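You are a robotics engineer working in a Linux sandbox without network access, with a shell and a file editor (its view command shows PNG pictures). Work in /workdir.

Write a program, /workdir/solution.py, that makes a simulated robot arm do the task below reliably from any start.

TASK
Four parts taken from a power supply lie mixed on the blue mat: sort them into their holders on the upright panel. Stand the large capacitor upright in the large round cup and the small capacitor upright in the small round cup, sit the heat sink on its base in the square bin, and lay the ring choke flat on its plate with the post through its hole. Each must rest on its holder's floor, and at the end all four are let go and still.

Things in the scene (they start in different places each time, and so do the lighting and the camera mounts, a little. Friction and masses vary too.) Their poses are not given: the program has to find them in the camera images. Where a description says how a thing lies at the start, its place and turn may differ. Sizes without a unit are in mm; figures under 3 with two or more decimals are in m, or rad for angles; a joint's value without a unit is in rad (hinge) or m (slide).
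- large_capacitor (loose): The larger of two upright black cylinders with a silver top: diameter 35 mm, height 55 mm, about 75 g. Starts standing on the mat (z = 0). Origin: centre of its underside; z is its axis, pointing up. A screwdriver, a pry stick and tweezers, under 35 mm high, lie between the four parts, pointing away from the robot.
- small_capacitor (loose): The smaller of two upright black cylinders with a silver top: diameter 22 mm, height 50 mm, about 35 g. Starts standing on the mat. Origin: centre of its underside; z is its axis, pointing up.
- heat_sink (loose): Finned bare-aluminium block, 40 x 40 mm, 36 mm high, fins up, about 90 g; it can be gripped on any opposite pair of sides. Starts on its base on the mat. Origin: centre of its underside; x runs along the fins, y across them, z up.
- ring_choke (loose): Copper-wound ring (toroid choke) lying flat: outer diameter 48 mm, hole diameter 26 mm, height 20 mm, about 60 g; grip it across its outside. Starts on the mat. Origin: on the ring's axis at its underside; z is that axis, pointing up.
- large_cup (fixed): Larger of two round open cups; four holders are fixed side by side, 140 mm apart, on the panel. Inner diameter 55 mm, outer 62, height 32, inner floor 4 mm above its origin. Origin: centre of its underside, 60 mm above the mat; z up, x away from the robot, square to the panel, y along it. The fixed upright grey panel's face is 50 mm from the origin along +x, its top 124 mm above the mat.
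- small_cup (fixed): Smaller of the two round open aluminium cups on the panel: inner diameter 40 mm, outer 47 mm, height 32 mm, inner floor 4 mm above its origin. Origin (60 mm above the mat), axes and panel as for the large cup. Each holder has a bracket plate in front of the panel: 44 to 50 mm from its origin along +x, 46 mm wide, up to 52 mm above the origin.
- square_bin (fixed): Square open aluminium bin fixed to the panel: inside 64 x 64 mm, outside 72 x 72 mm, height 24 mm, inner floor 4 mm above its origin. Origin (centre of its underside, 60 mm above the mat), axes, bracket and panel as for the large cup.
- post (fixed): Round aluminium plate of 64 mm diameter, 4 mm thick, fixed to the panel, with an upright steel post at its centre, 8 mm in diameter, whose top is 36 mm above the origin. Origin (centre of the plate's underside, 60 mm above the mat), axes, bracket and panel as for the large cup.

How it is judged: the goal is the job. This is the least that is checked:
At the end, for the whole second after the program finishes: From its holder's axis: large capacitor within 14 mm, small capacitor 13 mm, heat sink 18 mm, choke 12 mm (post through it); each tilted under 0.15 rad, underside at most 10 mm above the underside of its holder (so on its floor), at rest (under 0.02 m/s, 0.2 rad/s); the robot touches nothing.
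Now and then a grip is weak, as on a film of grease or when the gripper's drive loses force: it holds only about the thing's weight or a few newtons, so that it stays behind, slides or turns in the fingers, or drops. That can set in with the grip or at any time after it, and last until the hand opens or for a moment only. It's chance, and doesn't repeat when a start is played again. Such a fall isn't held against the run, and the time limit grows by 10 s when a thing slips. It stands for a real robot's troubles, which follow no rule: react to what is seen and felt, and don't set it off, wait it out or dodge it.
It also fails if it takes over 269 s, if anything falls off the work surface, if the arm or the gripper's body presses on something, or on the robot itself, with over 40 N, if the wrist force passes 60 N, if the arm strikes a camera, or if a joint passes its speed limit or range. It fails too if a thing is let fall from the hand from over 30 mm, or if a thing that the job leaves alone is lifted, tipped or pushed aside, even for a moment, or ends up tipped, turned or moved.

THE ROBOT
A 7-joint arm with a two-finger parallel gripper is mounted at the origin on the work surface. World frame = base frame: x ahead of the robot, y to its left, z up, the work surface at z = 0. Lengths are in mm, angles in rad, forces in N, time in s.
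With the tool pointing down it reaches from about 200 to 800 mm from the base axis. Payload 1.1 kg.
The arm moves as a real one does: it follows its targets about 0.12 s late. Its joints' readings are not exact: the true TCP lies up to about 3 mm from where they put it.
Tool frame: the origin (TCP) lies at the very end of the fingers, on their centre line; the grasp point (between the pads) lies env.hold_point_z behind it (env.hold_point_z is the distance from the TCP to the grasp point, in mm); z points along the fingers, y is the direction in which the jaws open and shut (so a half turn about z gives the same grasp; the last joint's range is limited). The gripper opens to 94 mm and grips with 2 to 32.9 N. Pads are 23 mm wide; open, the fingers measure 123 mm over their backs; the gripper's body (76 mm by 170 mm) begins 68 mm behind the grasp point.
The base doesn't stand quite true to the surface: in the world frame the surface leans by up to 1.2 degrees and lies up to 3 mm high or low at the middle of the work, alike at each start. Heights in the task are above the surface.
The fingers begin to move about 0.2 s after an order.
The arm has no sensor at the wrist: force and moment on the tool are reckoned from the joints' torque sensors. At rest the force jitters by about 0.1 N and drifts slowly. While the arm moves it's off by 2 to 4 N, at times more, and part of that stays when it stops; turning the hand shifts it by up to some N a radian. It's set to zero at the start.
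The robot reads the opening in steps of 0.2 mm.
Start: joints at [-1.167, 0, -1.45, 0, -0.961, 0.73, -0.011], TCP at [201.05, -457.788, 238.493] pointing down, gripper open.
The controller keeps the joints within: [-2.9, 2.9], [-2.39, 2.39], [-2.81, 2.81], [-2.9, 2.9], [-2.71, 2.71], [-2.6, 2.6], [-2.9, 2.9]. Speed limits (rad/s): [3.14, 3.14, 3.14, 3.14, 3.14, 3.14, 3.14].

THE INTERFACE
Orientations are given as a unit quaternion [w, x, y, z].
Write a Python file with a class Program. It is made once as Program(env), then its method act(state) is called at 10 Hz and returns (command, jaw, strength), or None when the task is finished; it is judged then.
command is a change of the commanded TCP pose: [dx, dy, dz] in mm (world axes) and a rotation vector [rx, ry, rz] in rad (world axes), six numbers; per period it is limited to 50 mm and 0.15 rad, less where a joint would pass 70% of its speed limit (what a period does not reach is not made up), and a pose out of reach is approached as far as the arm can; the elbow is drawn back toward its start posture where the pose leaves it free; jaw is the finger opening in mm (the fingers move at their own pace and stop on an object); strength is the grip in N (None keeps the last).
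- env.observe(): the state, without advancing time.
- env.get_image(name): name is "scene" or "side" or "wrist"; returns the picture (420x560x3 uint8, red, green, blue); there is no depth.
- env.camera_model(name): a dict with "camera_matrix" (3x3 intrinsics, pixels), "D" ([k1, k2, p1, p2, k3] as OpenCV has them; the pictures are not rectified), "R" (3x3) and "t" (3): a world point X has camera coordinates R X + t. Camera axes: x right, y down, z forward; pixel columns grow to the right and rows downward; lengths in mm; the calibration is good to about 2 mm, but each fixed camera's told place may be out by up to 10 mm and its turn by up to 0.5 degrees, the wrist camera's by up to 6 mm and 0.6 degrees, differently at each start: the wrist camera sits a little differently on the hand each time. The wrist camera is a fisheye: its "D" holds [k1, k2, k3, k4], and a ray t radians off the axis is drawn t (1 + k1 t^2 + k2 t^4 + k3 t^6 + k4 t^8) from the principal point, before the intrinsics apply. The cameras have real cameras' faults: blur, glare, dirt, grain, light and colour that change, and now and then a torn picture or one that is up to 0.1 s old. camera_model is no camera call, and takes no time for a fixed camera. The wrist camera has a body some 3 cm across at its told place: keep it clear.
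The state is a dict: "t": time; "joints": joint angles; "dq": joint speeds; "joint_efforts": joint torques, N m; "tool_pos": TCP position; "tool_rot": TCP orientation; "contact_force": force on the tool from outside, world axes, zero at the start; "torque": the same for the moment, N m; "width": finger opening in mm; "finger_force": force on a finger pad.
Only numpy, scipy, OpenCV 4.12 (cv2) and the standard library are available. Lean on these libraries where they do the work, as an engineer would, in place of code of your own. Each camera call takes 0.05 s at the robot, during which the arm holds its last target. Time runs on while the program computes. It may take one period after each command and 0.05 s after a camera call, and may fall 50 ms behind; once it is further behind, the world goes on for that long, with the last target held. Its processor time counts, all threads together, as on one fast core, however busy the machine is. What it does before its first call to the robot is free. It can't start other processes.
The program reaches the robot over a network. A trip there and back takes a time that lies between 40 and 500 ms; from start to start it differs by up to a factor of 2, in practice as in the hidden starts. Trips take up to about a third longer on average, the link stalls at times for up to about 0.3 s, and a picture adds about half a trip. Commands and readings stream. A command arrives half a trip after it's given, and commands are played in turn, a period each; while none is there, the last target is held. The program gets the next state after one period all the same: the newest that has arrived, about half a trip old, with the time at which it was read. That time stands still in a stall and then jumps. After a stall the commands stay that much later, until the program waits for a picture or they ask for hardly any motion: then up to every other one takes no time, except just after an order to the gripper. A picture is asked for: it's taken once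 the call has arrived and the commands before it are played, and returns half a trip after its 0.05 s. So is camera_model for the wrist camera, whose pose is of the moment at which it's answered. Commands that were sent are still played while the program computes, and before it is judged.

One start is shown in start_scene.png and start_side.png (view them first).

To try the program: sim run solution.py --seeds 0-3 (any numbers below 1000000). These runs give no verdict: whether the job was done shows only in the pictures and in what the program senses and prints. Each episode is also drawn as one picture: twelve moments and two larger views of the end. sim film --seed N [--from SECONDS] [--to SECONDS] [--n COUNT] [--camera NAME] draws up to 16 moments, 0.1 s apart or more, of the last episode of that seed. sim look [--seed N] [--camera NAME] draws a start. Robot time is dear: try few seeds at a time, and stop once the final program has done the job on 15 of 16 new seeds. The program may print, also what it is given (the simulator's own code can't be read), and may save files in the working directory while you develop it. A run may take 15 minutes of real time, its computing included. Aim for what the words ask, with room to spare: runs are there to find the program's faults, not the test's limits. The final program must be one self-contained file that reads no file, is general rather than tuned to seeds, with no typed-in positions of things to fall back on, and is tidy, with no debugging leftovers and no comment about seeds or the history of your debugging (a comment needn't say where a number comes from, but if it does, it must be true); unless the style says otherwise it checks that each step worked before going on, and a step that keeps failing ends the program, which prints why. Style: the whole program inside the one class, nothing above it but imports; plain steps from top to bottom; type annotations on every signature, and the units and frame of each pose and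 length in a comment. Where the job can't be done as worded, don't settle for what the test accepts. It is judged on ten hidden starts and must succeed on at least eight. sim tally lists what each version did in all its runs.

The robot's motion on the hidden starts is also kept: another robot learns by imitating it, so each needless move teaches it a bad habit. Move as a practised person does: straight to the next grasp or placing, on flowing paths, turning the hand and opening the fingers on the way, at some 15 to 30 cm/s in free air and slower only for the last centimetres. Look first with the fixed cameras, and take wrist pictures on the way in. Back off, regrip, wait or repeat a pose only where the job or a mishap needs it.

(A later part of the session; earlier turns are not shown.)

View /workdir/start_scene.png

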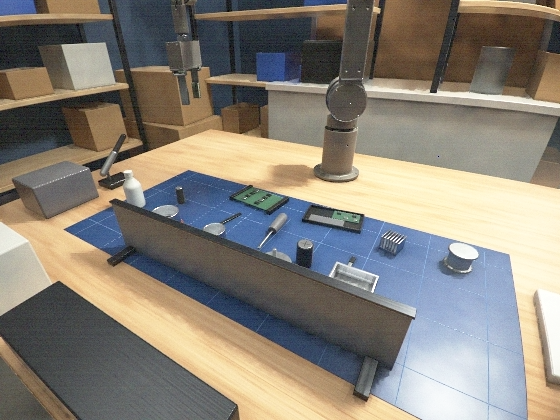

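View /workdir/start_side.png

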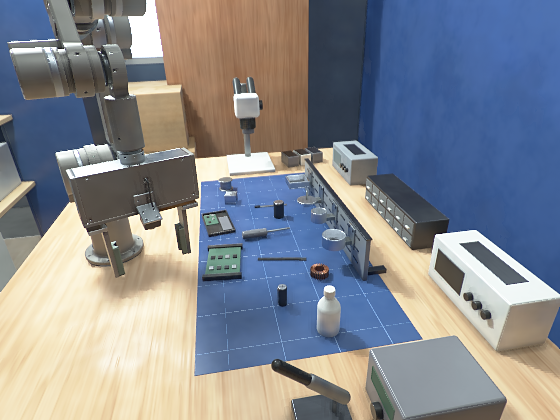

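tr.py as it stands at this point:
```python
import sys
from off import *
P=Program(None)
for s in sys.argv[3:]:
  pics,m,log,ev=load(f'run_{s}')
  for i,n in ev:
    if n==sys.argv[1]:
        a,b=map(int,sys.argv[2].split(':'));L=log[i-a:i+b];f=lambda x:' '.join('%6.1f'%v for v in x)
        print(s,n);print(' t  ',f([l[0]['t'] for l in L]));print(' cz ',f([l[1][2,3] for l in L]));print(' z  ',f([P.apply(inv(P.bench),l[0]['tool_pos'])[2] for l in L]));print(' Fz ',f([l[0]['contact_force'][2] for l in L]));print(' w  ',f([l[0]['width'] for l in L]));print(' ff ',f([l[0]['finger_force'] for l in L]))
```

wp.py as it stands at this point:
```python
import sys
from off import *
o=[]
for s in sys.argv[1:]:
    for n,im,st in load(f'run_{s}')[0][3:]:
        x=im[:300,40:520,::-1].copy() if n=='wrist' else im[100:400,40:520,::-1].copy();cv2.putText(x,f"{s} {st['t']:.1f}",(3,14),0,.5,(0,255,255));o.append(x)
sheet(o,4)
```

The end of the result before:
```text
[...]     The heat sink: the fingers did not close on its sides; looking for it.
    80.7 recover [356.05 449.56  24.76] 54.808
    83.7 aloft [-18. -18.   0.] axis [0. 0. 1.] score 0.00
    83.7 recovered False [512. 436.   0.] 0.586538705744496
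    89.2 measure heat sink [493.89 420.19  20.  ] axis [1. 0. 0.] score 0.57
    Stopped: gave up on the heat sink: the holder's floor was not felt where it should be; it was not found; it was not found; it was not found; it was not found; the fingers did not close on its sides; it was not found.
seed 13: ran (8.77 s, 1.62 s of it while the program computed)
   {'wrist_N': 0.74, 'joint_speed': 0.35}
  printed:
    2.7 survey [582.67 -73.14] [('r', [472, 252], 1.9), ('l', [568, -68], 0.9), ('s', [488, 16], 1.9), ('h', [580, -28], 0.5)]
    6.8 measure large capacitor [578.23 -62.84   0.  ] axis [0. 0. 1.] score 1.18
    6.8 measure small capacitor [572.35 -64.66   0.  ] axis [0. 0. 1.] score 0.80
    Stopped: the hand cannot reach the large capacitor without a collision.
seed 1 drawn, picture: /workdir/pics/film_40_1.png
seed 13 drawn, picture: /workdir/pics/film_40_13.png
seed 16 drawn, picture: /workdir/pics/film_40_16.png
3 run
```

```bash
cd /workdir; python3 tr.py lower 50:3 1 | tail -7; python3 tr.py recover 14:2 1 | head -7;  python3 wp.py 1 13
```

View /workdir/v.png

```text
1 lower
 t     50.5   50.6   50.7   50.9   50.9   51.1   51.1   51.2   51.4   51.5   51.6   51.7   51.7   51.8   51.9   52.0   52.1   52.2   52.4   52.4   52.5   52.6   52.8   52.9   52.9   53.0   53.2   53.2   53.4   53.4   53.5   53.6   53.8   53.9   54.0   54.0   54.1   54.3   54.4   54.4   54.5   54.6   54.8   54.9   54.9   55.0   55.2   55.2   55.4   55.4   55.5   55.7   55.7
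 cz    87.5   79.1   68.9   56.6   43.7   33.4   27.1   24.4   23.6   23.5   23.5   23.5   23.5   23.5   23.5   23.5   23.5   23.5   23.5   23.5   24.3   28.9   38.3   51.6   67.5   86.9  106.5  122.9  134.0  137.9  133.3  121.3  108.3   98.2   91.3   87.4   85.2   84.5   84.5   84.5   84.5   84.5   84.5   84.5   84.5   84.5   84.5   84.5   84.5   87.5   87.5   87.5   87.5
 z    104.4  104.1  103.9  103.9  103.2   98.0   93.5   88.7   82.0   72.1   61.0   51.2   44.1   34.9   28.5   25.7   25.1   24.8   24.7   24.6   24.6   24.6   24.6   24.6   24.6   24.4   24.4   24.4   24.4   24.9   34.3   52.7   73.9   94.3  113.8  131.9  139.6  142.3  136.2  129.4  113.6  101.9   93.0   88.8   87.1   86.5   86.1   85.9   85.6   85.5   85.5   85.4   85.4
 Fz     2.7    2.8    2.7    2.7    2.1    0.4   -0.7   -0.2    0.8   -1.1    0.9    0.4    0.8    0.5   -0.4   -0.2    0.3    0.4    0.2    0.3    0.9    0.8   -0.1   -0.3   -0.4    1.4    1.5    1.4    1.2   -1.1   -1.9   -0.8   -0.3   -1.3   -1.7    0.9   -0.0   -0.6    0.5    0.4   -1.3   -1.5   -1.7   -0.6    0.7    0.6    0.9    0.7    0.7    0.7    0.6    0.7    0.8
 w     56.0   56.0   56.0   56.0   56.0   56.0   56.0   56.0   56.0   56.0   56.0   56.0   56.0   56.0   56.0   56.0   56.0   56.0   53.6   41.9   39.9   39.9   39.9   39.9   39.9   39.9   39.9   39.9   39.9   39.9   39.9   39.9   39.9   39.9   39.9   39.9   39.9   39.9   39.9   39.9   39.9   39.9   39.9   39.9   39.9   39.9   39.9   39.9   39.9   39.9   39.9   39.9   39.9
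 ff     0.0    0.0    0.0    0.0    0.0    0.0    0.0    0.0    0.0    0.0    0.0    0.0    0.0    0.0    0.0    0.0    0.0    0.0    0.0    0.0   18.0   12.6    8.9    8.9    8.9    8.9    8.9    8.9    8.9    8.9    8.9    8.9    8.9    8.9    8.9    8.9    8.9    8.9    8.9    8.9    8.9    8.9    8.9    8.9    8.9    8.9    8.9    8.9    8.9    8.9    8.9    8.9    8.9
1 recover
 t     20.2   20.3   20.4   20.5   20.6   20.7   20.8   20.9   21.0   21.1   21.2   21.3   21.4   21.5   21.6   21.7
 cz    31.5   31.5   31.5   32.3   36.9   46.3   59.4   72.0   81.6   88.2   93.0   97.8  102.5  107.2  108.1  112.6
 z     32.9   32.8   32.7   32.6   32.6   32.6   32.6   32.6   32.5   32.4   32.4   32.3   33.1   43.8   61.2   74.1
 Fz    -0.0   -0.3   -0.5   -1.0    0.4    0.4    0.3    0.2    1.2    1.2    1.1    0.5   -0.6   -1.4   -0.0   -0.1
 w     51.1   51.1   48.6   34.7   34.7   34.7   34.7   34.7   34.7   34.7   34.7   34.7   34.7   34.7   15.6    2.2
 ff     0.0    0.0    0.0   18.3   18.0   12.5    8.9    8.9    8.9    8.9    8.9    8.9    8.9    8.9    0.0    0.0
```

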